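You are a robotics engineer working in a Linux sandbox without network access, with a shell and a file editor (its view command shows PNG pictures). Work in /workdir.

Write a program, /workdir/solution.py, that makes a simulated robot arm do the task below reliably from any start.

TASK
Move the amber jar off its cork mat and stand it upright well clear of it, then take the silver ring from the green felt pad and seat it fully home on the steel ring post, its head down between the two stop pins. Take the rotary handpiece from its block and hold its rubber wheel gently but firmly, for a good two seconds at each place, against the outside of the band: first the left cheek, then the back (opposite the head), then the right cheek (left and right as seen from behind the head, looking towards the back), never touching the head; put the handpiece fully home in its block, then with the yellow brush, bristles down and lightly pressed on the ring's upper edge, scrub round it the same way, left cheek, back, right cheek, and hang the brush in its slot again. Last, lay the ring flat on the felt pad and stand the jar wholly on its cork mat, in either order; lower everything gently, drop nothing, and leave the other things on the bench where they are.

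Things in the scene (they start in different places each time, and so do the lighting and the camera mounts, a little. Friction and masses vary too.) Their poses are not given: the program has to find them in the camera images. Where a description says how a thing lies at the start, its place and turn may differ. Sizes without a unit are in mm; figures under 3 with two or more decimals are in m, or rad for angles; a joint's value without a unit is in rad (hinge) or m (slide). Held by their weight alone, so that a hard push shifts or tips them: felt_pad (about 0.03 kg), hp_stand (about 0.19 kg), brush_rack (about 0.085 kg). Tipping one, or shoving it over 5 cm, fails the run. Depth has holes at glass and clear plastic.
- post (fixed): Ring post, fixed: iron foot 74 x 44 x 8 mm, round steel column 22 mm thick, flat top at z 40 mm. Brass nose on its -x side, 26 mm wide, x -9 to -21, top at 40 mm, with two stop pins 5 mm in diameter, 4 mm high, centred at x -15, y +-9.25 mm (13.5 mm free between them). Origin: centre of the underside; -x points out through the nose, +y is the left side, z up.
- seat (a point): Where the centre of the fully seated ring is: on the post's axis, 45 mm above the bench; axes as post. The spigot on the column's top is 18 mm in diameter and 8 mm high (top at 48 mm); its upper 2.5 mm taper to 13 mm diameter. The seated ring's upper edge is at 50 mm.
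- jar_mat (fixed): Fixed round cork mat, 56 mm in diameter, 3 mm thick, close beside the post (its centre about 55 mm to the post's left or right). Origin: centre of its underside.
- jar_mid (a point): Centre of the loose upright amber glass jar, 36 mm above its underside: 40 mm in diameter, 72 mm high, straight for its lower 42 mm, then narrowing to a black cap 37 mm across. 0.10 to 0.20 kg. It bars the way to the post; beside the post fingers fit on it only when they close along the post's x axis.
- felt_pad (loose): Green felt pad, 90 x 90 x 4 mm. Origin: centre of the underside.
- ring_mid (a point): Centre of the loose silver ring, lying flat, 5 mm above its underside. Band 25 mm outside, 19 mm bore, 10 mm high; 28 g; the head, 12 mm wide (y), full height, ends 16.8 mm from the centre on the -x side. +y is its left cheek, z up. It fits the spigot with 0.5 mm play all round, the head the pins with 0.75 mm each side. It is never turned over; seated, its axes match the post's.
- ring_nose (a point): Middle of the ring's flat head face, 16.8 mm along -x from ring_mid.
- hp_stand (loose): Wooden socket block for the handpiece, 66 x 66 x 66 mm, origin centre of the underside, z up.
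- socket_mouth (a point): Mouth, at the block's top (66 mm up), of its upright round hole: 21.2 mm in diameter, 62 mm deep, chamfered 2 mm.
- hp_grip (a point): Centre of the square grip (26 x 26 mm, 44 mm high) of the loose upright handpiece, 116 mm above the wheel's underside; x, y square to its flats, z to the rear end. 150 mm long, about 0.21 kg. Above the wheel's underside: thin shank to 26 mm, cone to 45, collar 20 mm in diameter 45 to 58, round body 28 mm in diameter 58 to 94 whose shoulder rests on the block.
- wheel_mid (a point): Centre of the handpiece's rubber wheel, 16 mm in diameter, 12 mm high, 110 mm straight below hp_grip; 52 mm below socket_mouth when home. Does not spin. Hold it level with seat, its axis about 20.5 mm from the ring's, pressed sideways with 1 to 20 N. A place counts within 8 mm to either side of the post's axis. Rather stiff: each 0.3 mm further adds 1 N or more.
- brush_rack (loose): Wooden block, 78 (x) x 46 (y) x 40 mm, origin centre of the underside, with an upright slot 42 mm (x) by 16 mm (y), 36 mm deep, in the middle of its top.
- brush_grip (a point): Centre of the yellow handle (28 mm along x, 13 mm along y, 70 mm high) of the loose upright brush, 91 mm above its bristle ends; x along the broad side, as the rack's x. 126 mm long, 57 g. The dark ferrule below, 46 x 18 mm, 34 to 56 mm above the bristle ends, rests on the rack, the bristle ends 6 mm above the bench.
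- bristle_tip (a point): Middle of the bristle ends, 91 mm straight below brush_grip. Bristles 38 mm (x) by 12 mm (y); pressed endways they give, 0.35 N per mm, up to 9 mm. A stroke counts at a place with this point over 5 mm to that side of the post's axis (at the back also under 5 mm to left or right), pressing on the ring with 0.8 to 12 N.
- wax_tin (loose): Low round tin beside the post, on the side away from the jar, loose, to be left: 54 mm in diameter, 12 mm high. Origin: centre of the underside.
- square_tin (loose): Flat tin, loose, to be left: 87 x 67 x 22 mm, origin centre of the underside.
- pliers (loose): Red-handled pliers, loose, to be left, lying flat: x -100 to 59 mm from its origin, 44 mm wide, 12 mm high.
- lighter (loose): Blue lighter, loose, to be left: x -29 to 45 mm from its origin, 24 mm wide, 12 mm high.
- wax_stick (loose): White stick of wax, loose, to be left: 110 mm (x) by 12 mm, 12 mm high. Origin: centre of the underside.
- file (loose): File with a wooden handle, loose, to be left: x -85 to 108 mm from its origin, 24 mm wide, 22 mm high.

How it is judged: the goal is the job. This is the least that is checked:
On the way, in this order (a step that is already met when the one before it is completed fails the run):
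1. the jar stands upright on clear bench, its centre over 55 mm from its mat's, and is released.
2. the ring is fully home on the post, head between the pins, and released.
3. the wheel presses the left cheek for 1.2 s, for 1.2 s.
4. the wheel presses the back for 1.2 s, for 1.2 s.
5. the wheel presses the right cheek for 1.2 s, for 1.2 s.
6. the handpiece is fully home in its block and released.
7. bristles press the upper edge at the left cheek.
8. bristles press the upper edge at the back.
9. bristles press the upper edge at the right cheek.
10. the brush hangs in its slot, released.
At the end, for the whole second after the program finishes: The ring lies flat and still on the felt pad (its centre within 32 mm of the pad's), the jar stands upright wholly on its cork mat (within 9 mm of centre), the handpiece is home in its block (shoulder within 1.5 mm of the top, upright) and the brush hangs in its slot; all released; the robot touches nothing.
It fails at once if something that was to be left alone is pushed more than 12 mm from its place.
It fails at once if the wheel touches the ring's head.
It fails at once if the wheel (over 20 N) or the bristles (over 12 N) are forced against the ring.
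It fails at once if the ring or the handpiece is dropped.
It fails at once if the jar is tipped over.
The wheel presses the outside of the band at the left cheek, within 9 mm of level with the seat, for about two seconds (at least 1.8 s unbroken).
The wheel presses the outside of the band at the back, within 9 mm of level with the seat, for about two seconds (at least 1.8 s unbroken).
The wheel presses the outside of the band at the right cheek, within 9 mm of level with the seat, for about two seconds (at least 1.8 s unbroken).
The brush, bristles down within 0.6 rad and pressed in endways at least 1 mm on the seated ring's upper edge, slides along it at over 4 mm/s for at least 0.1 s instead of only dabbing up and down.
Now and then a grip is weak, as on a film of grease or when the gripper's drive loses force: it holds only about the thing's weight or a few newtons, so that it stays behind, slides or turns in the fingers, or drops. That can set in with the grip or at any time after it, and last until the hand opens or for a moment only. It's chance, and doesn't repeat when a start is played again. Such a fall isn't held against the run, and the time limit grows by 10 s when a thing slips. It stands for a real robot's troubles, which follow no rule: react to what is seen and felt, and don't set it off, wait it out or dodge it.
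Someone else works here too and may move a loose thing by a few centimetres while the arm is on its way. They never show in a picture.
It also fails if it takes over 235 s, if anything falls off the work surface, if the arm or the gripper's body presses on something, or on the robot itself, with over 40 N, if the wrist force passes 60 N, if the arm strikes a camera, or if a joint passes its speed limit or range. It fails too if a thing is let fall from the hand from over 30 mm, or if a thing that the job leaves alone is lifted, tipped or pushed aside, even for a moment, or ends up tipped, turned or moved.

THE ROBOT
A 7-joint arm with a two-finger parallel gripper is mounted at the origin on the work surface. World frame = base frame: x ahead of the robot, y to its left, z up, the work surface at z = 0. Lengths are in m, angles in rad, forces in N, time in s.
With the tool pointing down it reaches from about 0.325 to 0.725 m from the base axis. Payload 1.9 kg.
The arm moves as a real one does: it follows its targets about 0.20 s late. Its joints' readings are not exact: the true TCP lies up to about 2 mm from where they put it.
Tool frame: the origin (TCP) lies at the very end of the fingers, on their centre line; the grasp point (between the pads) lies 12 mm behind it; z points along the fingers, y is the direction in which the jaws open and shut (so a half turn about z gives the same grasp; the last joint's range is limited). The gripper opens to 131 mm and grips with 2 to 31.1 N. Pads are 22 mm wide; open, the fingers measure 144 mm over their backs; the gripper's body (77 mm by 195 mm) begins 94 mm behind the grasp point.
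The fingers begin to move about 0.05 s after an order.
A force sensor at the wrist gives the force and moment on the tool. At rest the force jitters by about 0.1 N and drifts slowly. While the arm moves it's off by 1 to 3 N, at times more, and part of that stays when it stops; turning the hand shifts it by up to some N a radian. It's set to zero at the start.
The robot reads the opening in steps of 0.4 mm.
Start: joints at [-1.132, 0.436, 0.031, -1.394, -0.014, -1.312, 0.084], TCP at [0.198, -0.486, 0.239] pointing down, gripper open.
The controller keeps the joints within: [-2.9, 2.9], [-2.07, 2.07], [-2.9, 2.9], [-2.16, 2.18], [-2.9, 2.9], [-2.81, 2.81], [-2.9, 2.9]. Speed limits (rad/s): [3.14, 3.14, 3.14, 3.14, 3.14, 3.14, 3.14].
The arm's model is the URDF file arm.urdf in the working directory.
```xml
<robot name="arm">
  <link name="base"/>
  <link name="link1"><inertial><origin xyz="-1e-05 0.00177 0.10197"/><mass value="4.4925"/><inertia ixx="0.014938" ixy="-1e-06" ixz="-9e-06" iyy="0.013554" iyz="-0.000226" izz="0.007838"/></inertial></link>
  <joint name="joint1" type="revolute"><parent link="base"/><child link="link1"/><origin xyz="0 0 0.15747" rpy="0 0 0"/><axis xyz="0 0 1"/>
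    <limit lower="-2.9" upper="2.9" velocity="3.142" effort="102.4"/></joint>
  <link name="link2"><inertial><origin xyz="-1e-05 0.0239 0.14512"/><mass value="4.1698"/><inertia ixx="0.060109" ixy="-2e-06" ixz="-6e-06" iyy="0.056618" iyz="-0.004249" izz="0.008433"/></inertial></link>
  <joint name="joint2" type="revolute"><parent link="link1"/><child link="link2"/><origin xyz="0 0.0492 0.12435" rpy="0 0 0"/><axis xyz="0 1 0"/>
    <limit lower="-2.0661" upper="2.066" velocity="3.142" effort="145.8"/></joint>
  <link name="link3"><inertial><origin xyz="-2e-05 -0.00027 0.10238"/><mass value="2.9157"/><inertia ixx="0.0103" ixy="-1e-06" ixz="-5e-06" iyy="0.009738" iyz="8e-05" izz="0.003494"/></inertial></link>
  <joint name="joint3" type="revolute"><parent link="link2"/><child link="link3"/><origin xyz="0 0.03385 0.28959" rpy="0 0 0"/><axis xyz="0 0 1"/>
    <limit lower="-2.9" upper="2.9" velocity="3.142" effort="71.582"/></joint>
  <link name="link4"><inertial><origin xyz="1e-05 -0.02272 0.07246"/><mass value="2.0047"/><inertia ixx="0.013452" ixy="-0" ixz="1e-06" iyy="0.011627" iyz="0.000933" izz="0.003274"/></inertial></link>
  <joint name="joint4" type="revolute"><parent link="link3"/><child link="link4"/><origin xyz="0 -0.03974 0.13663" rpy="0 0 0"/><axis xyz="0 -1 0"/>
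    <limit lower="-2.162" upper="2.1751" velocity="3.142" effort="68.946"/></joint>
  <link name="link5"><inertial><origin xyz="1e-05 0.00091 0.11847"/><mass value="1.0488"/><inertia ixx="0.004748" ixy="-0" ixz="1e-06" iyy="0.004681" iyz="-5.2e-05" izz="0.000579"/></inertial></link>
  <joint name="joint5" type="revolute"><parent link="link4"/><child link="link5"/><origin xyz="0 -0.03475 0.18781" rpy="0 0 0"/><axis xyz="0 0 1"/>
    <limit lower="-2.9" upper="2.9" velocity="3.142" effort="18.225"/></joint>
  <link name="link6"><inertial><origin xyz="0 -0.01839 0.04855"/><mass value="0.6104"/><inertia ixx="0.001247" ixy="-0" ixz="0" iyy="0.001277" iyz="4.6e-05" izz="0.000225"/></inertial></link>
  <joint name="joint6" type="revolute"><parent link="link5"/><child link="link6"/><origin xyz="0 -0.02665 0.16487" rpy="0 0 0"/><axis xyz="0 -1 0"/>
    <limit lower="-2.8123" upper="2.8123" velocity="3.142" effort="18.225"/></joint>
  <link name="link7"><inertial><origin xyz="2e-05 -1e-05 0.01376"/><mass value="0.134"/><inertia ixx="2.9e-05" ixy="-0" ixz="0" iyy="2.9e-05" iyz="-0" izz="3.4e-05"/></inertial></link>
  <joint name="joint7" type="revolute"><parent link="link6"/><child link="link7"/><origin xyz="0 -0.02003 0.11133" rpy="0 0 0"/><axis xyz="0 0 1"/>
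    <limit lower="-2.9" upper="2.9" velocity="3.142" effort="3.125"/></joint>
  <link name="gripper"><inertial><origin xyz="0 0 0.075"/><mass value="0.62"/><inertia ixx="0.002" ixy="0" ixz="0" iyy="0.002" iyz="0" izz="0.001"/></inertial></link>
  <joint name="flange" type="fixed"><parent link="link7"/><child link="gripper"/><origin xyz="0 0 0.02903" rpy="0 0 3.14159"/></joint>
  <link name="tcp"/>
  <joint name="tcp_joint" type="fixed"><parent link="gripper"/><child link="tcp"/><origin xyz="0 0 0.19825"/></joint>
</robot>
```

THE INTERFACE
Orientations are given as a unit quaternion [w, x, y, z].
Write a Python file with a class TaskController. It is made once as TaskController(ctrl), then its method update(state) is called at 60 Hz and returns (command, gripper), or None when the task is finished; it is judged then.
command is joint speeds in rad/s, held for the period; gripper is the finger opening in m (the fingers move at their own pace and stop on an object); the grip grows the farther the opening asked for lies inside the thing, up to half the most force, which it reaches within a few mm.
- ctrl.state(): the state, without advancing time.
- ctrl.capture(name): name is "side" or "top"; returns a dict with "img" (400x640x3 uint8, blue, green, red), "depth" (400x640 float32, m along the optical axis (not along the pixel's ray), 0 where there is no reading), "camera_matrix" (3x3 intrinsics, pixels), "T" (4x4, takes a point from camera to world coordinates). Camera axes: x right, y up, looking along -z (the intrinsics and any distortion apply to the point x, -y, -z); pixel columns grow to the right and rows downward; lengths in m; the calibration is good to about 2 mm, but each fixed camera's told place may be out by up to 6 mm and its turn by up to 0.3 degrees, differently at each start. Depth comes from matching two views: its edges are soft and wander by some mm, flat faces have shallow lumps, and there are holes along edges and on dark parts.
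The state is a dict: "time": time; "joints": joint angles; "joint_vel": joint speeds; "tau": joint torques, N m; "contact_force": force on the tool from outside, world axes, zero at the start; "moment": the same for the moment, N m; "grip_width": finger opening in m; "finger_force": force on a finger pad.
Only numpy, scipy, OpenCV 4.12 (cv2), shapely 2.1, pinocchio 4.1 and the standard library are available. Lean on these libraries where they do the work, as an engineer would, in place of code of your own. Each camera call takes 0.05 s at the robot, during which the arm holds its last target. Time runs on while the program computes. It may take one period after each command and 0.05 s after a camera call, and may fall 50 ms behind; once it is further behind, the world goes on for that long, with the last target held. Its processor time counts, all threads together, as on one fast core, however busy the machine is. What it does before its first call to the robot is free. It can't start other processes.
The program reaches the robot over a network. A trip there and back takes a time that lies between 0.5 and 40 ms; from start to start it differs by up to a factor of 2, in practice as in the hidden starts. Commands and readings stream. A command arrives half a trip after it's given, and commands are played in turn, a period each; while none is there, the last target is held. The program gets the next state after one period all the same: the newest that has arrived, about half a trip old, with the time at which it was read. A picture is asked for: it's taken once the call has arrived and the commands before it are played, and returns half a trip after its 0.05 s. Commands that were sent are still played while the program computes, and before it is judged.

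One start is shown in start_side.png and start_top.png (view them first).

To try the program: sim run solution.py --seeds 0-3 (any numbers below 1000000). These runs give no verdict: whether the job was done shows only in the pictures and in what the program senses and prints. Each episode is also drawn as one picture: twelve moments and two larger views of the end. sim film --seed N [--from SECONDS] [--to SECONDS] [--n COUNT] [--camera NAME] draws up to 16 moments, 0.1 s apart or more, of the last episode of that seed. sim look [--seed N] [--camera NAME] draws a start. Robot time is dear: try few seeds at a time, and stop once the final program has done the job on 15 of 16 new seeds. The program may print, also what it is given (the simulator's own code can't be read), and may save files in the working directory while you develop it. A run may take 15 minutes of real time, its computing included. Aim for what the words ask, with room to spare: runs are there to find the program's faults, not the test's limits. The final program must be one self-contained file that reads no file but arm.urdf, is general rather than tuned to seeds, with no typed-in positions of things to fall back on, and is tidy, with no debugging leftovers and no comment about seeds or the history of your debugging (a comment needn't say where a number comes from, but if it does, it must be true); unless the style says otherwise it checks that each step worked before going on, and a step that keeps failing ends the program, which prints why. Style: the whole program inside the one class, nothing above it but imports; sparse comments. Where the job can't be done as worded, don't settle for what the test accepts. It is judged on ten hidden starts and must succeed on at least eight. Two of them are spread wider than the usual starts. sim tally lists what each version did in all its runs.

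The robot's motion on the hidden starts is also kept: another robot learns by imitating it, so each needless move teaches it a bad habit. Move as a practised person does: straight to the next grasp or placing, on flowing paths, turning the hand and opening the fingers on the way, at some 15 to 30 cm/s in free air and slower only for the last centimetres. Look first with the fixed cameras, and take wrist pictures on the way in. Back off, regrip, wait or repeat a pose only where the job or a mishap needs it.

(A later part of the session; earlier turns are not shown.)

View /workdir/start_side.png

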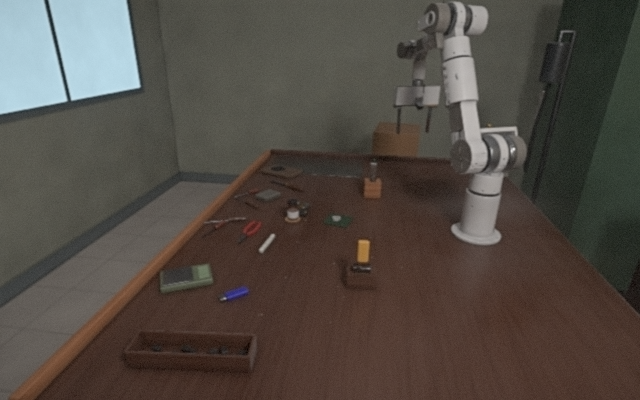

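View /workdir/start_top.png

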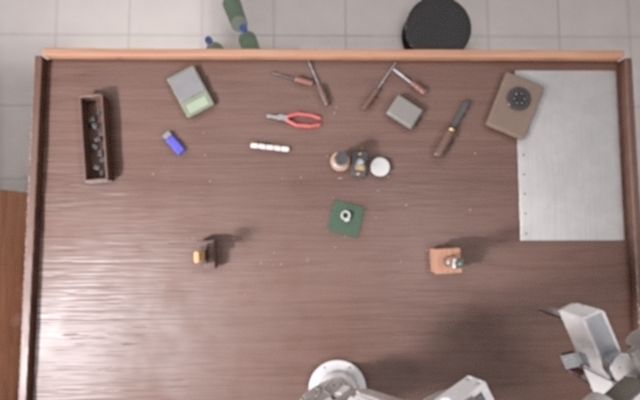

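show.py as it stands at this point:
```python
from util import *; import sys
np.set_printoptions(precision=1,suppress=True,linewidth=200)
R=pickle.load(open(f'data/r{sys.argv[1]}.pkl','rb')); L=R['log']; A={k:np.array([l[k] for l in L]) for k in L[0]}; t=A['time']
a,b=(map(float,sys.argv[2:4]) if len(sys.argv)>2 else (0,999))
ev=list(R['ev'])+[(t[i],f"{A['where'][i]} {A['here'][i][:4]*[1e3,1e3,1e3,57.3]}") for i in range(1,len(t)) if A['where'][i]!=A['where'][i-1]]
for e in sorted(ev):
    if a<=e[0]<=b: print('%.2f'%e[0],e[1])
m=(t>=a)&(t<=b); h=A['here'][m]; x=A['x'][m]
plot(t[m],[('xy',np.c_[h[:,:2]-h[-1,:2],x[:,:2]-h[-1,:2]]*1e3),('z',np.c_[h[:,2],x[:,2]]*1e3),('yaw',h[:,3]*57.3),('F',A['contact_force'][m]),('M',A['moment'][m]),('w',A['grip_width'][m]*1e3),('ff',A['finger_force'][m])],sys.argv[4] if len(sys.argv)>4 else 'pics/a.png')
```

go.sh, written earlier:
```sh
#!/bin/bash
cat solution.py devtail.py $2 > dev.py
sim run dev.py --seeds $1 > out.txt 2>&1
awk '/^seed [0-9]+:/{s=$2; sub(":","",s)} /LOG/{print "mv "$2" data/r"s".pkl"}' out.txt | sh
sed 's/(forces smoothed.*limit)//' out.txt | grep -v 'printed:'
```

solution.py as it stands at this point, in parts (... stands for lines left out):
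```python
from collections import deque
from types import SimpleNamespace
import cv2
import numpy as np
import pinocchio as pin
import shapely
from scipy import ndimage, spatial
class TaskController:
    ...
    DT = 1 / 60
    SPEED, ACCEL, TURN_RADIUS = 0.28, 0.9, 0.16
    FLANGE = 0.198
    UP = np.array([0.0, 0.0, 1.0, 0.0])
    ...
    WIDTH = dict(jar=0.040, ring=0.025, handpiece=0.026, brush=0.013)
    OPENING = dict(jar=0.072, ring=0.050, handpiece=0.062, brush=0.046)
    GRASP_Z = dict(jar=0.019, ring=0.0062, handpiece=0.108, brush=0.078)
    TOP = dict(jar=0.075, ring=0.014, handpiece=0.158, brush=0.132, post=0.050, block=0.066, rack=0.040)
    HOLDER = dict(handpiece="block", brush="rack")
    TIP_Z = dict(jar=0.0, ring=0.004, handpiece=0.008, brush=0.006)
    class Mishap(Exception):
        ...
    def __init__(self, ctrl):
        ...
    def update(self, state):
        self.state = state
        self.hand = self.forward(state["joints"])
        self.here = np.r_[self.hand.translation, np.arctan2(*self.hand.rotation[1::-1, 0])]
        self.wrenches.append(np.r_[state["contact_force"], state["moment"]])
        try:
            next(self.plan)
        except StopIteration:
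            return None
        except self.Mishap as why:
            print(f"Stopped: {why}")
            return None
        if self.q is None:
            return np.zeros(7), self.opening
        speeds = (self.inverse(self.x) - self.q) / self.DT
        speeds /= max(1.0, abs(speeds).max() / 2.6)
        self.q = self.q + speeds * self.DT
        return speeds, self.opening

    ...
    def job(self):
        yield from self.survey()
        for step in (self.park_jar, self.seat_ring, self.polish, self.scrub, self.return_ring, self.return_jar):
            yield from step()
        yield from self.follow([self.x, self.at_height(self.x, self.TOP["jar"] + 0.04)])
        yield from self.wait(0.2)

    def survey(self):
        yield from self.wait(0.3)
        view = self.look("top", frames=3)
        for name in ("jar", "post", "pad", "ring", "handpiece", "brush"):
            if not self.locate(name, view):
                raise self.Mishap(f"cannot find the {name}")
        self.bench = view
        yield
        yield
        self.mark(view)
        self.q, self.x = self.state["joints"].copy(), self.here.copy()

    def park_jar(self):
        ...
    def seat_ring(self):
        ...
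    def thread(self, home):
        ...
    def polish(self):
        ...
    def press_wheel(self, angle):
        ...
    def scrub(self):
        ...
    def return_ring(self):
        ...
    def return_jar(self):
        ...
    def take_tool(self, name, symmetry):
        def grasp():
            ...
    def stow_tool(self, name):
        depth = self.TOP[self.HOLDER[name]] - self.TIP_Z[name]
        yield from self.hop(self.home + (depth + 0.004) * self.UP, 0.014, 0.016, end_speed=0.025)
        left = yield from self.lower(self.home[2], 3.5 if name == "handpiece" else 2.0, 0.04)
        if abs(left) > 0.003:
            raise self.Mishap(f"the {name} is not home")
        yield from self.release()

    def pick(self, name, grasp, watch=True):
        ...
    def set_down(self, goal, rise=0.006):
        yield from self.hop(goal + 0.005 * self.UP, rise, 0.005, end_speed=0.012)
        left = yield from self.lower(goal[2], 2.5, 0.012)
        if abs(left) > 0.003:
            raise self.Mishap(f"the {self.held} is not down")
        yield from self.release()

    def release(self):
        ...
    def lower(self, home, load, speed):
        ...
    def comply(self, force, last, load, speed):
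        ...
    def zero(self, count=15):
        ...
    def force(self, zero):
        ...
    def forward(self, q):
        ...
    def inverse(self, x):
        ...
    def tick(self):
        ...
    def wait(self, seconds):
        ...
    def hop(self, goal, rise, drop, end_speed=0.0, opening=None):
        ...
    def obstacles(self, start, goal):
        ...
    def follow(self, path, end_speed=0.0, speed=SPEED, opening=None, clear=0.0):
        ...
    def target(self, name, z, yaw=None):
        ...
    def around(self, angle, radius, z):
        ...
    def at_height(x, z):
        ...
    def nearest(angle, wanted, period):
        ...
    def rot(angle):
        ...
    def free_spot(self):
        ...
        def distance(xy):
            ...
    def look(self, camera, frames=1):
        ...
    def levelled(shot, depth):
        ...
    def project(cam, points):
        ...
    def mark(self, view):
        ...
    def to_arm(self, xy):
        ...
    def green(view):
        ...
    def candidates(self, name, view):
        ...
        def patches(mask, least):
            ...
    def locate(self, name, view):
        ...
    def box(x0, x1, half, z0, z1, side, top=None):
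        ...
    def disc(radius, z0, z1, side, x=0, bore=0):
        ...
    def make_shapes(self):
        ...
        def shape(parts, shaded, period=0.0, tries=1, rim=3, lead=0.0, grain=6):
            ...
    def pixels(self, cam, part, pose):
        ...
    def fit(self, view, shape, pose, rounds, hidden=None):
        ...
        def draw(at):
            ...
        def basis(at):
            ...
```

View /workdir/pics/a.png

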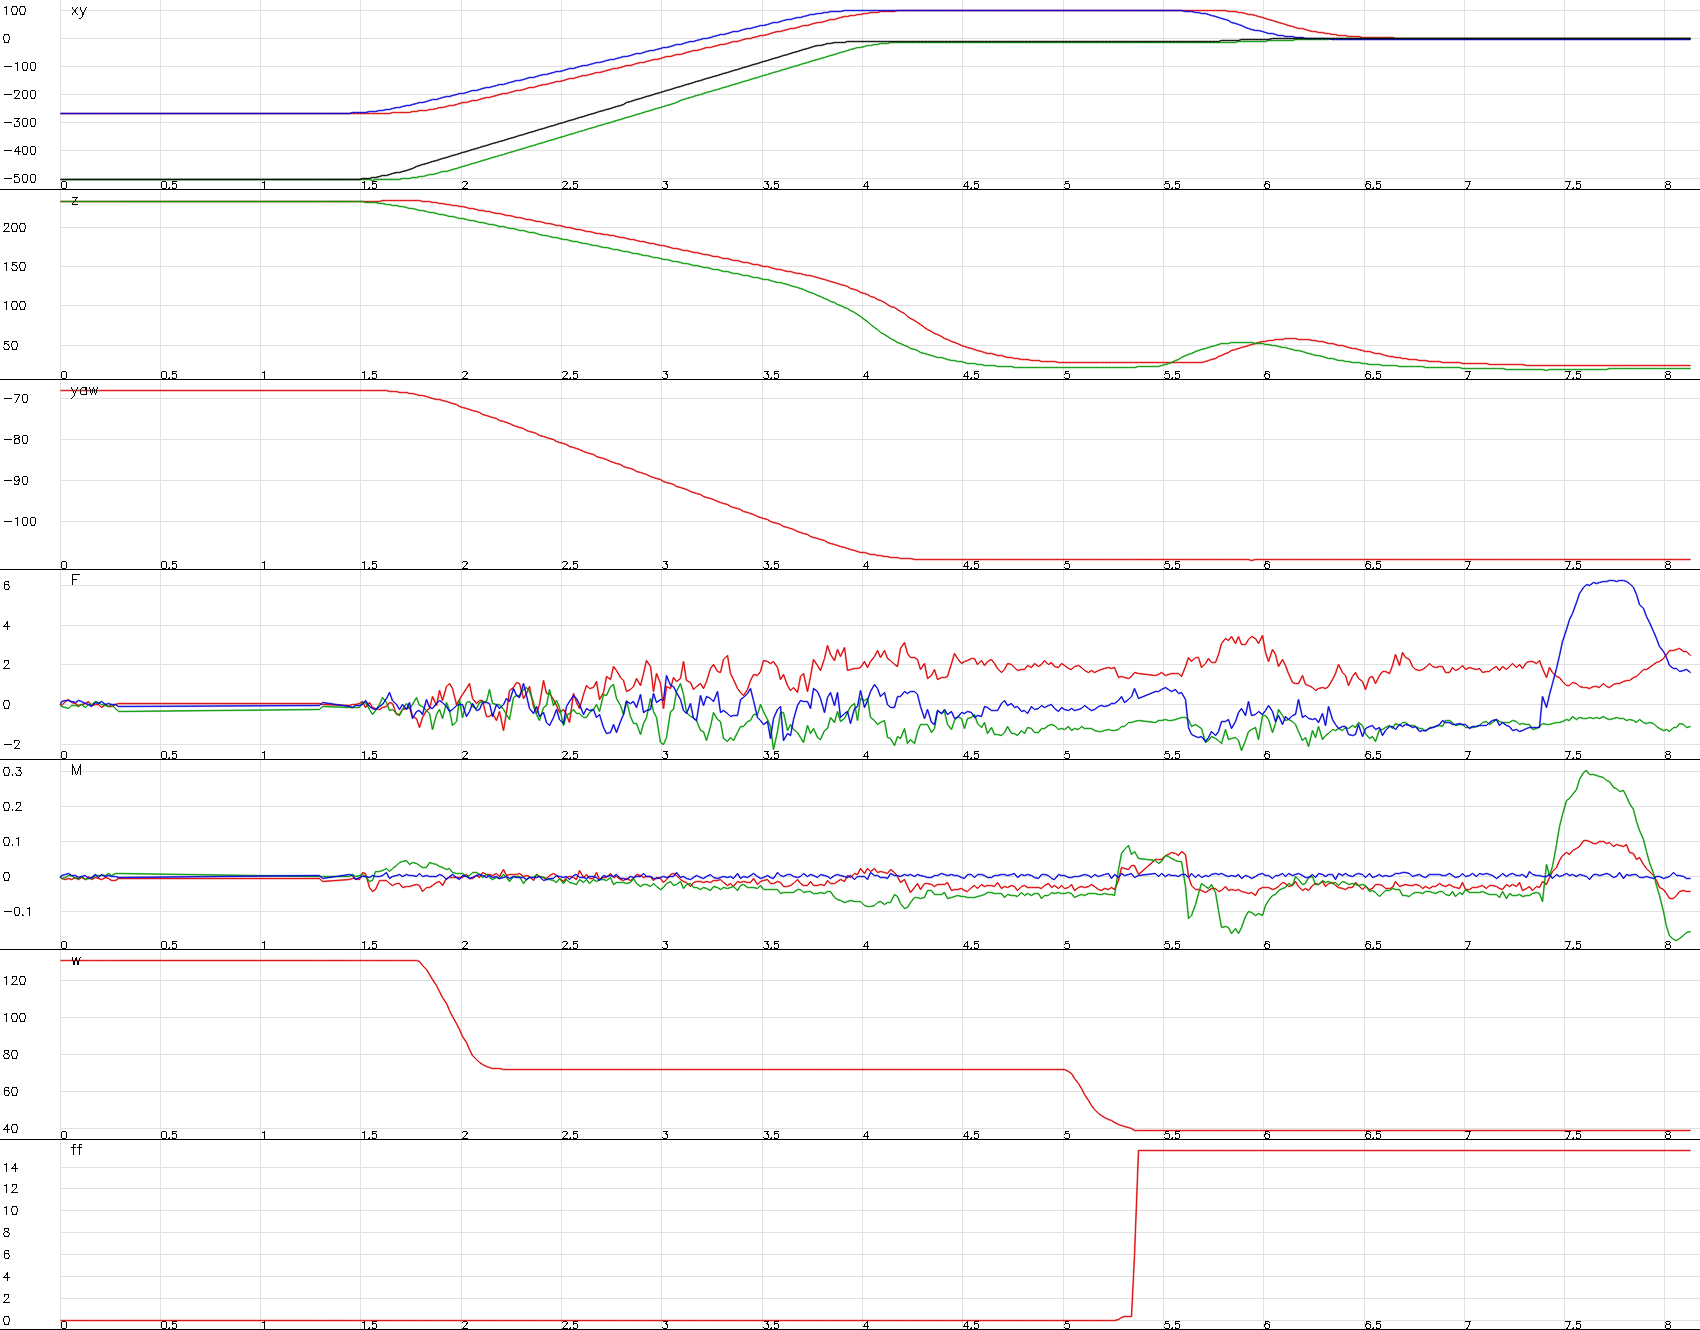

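```bash
cd /workdir; python3 - <<'E'
s=open('solution.py').read()
s=s.replace("    def survey(self):\n","    def survey(self):\n        self.q, self.x = self.state[\"joints\"].copy(), self.here.copy()\n")
s=s.replace("        if self.q is None:\n            return np.zeros(7), self.opening\n","")
open('solution.py','w').write(s)
E
./go.sh 0; python3 show.py 0
```

View /workdir/pics/a.png

```text
seed 0: ran (8.68 s, 0.88 s of it while the program computed)
  peaks : {'wrist_N': 23.61, 'joint_speed': 0.29}
    Stopped: the jar is not down
    LOG data/run_4369020.pkl t=7.4
seed 0 drawn, picture: /workdir/pics/film_19_0.png
1 run
0.29 locate brush True [ 385.9 -267.9  159.3] 0.22s
0.29 locate handpiece True [466.5 365.3   7.8] 0.22s
0.29 locate jar True [567.    8.5   0. ] 0.03s
0.29 locate pad True [496.3 -92.8 -16.6] 0.12s
0.29 locate post True [588.5  60.2 -19.3] 0.22s
0.29 locate ring True [495.3 -87.3  -3.4] 0.09s
0.29 survey [ 198.4 -486.2  236.7  -67.8]
1.34 locate jar True  0.00s
1.34 mark 1 [ 202.4 -481.3   -4.8   -3.1] 0.07s
1.34 park_jar/pick/hop/follow [ 198.  -486.2  238.5  -67.8]
4.85 park_jar/pick/wait [ 563.1    5.8   26.6 -109.3]
5.00 park_jar/pick [ 563.1    5.9   23.5 -109.3]
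5.43 mark 2 [567.3   5.   -4.2   0.8] 0.03s
5.43 park_jar/set_down/hop/follow [ 563.3    5.7   22.2 -109.3]
6.70 park_jar/set_down/lower [ 464.1   18.8   31.  -109.3]
7.37  [ 463.7   19.3   31.2 -109.3]
```

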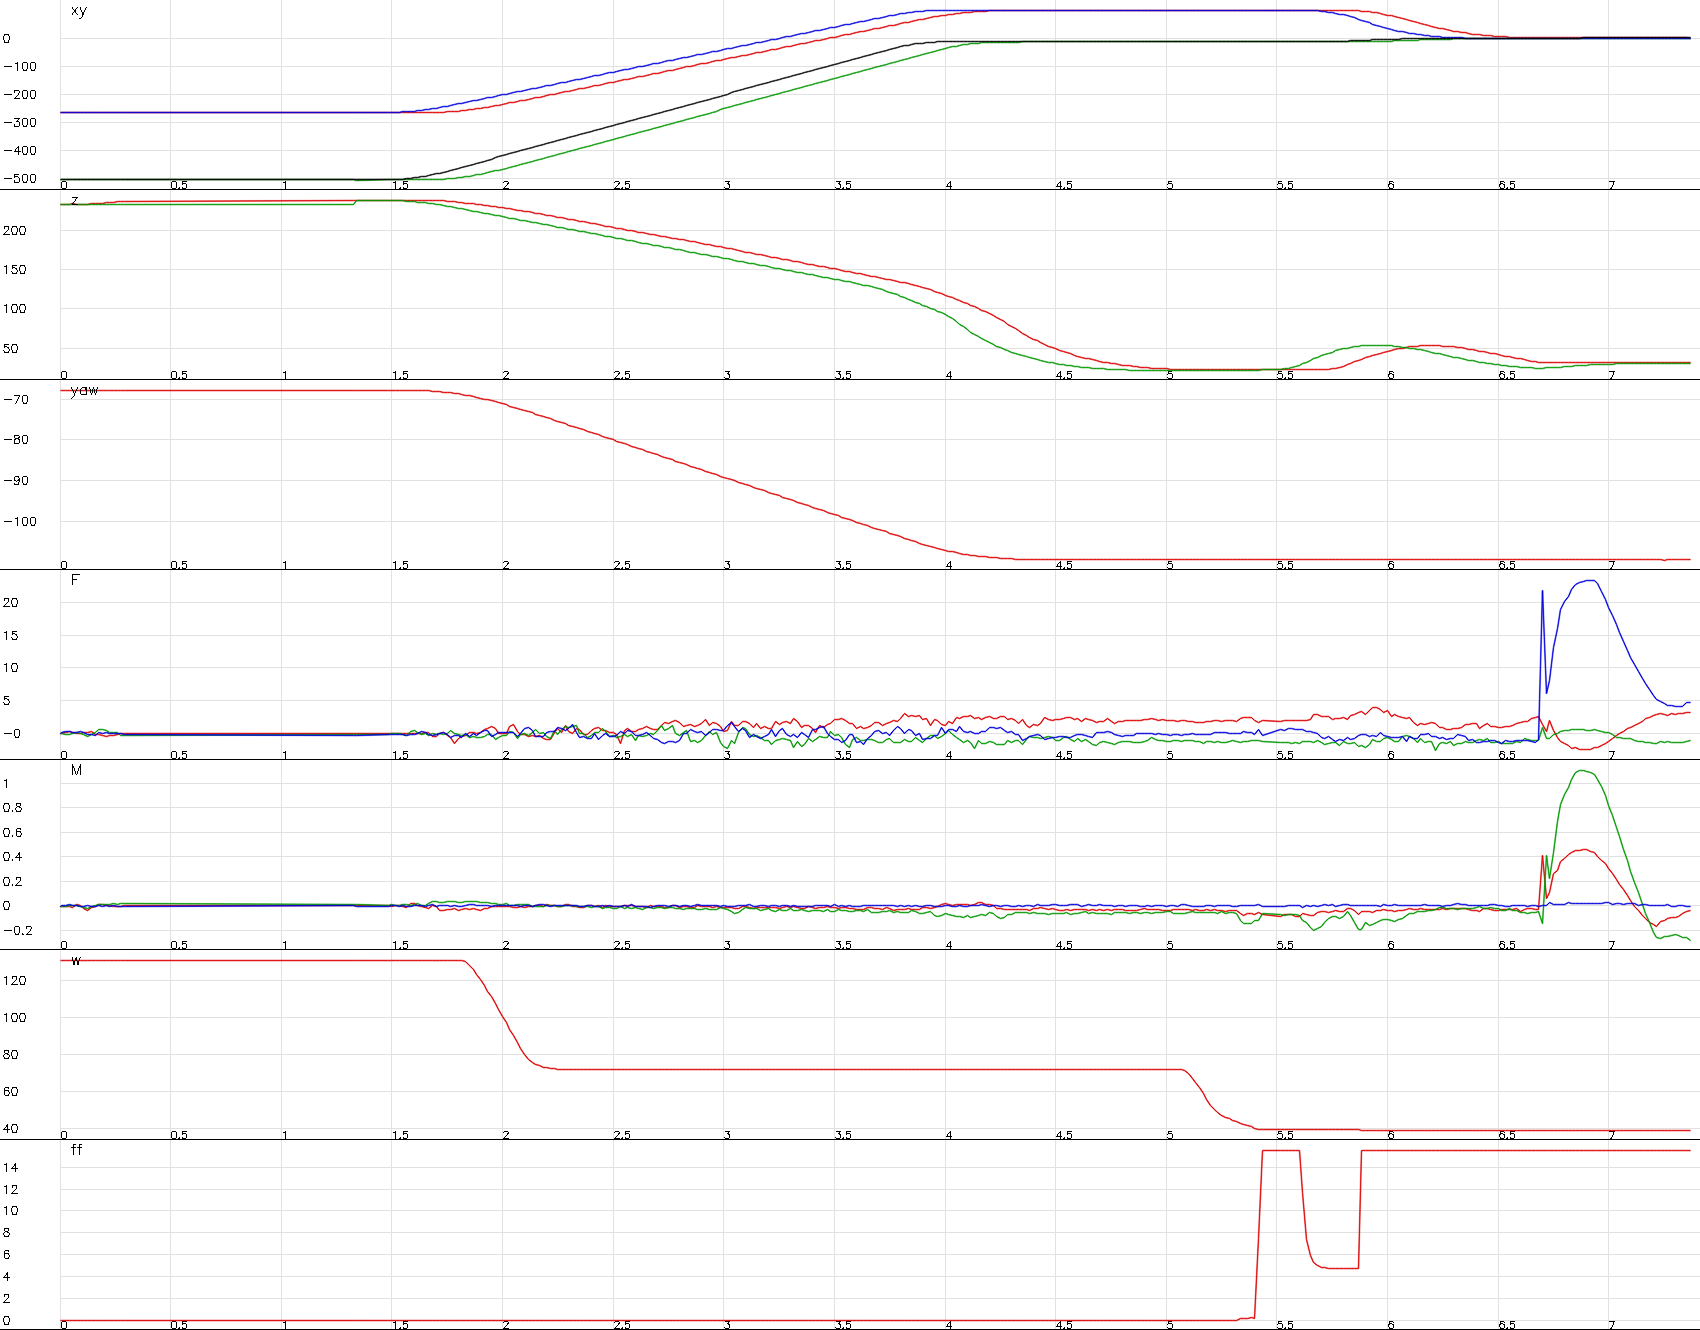

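```bash
cd /workdir; python3 - <<'E'
s=open('solution.py').read()
s=s.replace('''        if abs(left) > 0.003:
            raise self.Mishap(f"the {self.held} is not down")''','''        if left < -0.004:
            raise self.Mishap(f"the {self.held} is not down")''')
open('solution.py','w').write(s)
s=open('devtail.py').read()
s=s.replace("            _p.dump","""            wk=[l for l in s._log if l['held'] and l['finger_force']<12]
            for g in np.split(np.array(wk),np.where(np.diff([l['time'] for l in wk])>.3)[0]+1):
                if len(g): print('WEAK %.2f-%.2f'%(g[0]['time'],g[-1]['time']),g[0]['held'],g[0]['where'],'ff %.1f'%np.median([l['finger_force'] for l in g]))
            _p.dump""")
open('devtail.py','w').write(s)
E
./go.sh 0; python3 show.py 0
```

View /workdir/pics/a.png

```text
seed 0: ran (38.63 s, 0.79 s of it while the program computed)
  peaks : {'wrist_N': 15.66, 'joint_speed': 0.57}
    Stopped: the handpiece is not home
    LOG data/run_4369020.pkl t=37.3
seed 0 drawn, picture: /workdir/pics/film_20_0.png
1 run
0.29 locate brush True [ 385.9 -267.9  159.3] 0.19s
0.29 locate handpiece True [466.5 365.3   7.8] 0.20s
0.29 locate jar True [567.    8.5   0. ] 0.02s
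0.29 locate pad True [496.3 -92.8 -16.6] 0.11s
0.29 locate post True [588.5  60.2 -19.3] 0.20s
0.29 locate ring True [495.3 -87.3  -3.4] 0.09s
0.29 survey [ 198.4 -486.2  236.7  -67.8]
1.27 locate jar True  0.00s
1.27 mark 1 [ 202.2 -481.5   -4.5   -2.9] 0.06s
1.27 park_jar/pick/hop/follow [ 198.  -486.2  238.5  -67.8]
4.77 park_jar/pick/wait [ 563.3    6.    26.6 -109.3]
4.92 park_jar/pick [ 563.4    6.    23.5 -109.3]
5.35 mark 2 [567.4   5.4  -4.    0.6] 0.03s
5.35 park_jar/set_down/hop/follow [ 563.5    5.9   22.2 -109.3]
6.62 park_jar/set_down/lower [ 464.3   18.6   31.  -109.3]
7.63 park_jar/set_down/release [ 463.    18.7   19.1 -109.3]
7.78 locate ring True  0.01s
7.78 seat_ring/pick/hop/follow [ 463.    18.7   17.8 -109.3]
10.27 seat_ring/pick/wait [491.4 -86.9  10.8  -3.5]
10.42 seat_ring/pick [491.4 -87.1   7.6  -3.4]
10.87 mark 3 [493.4 -86.1  -2.2  -1.2] 0.02s
10.87 seat_ring/hop/follow [491.3 -87.4   6.3  -3.4]
12.62 seat_ring/thread [584.9  59.5  57.7 -19.4]
14.65 seat_ring/release [584.8  60.1  42.4 -19.3]
14.80 locate handpiece True  0.00s
14.80 polish/take_tool/pick/hop/follow [584.9  60.7  40.7 -19.3]
17.43 polish/take_tool/pick/wait [463.  365.4 112.5   7.8]
17.58 polish/take_tool/pick [463.  365.5 109.4   7.8]
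18.00 mark 4 [468.6 364.3  -5.7   1.5] 0.03s
18.00 polish/hop/follow [463.  366.  108.2   7.8]
20.47 polish/press_wheel/wait [593.5  86.4 145.  -19.2]
20.77 polish/press_wheel [593.8  85.8 141.  -19.3]
24.90 polish/follow [591.   77.7 140.5 -19.4]
25.75 polish/press_wheel/wait [610.5  54.4 140.1 -19.4]
26.05 polish/press_wheel [608.1  52.3 140.6 -19.3]
29.30 polish/follow [600.8  54.5 140.5 -19.3]
30.20 polish/press_wheel/wait [579.4  34.2 140.9 -19.3]
30.50 polish/press_wheel [576.9  36.9 140.4 -19.3]
34.02 polish/follow [578.1  41.4 140.4 -19.2]
34.23 polish/stow_tool/hop/follow [577.1  41.5 140.  -19.2]
36.33 polish/stow_tool/lower [463.3 364.4 178.5   7.7]
37.32  [464.7 365.3 165.8   7.8]
```

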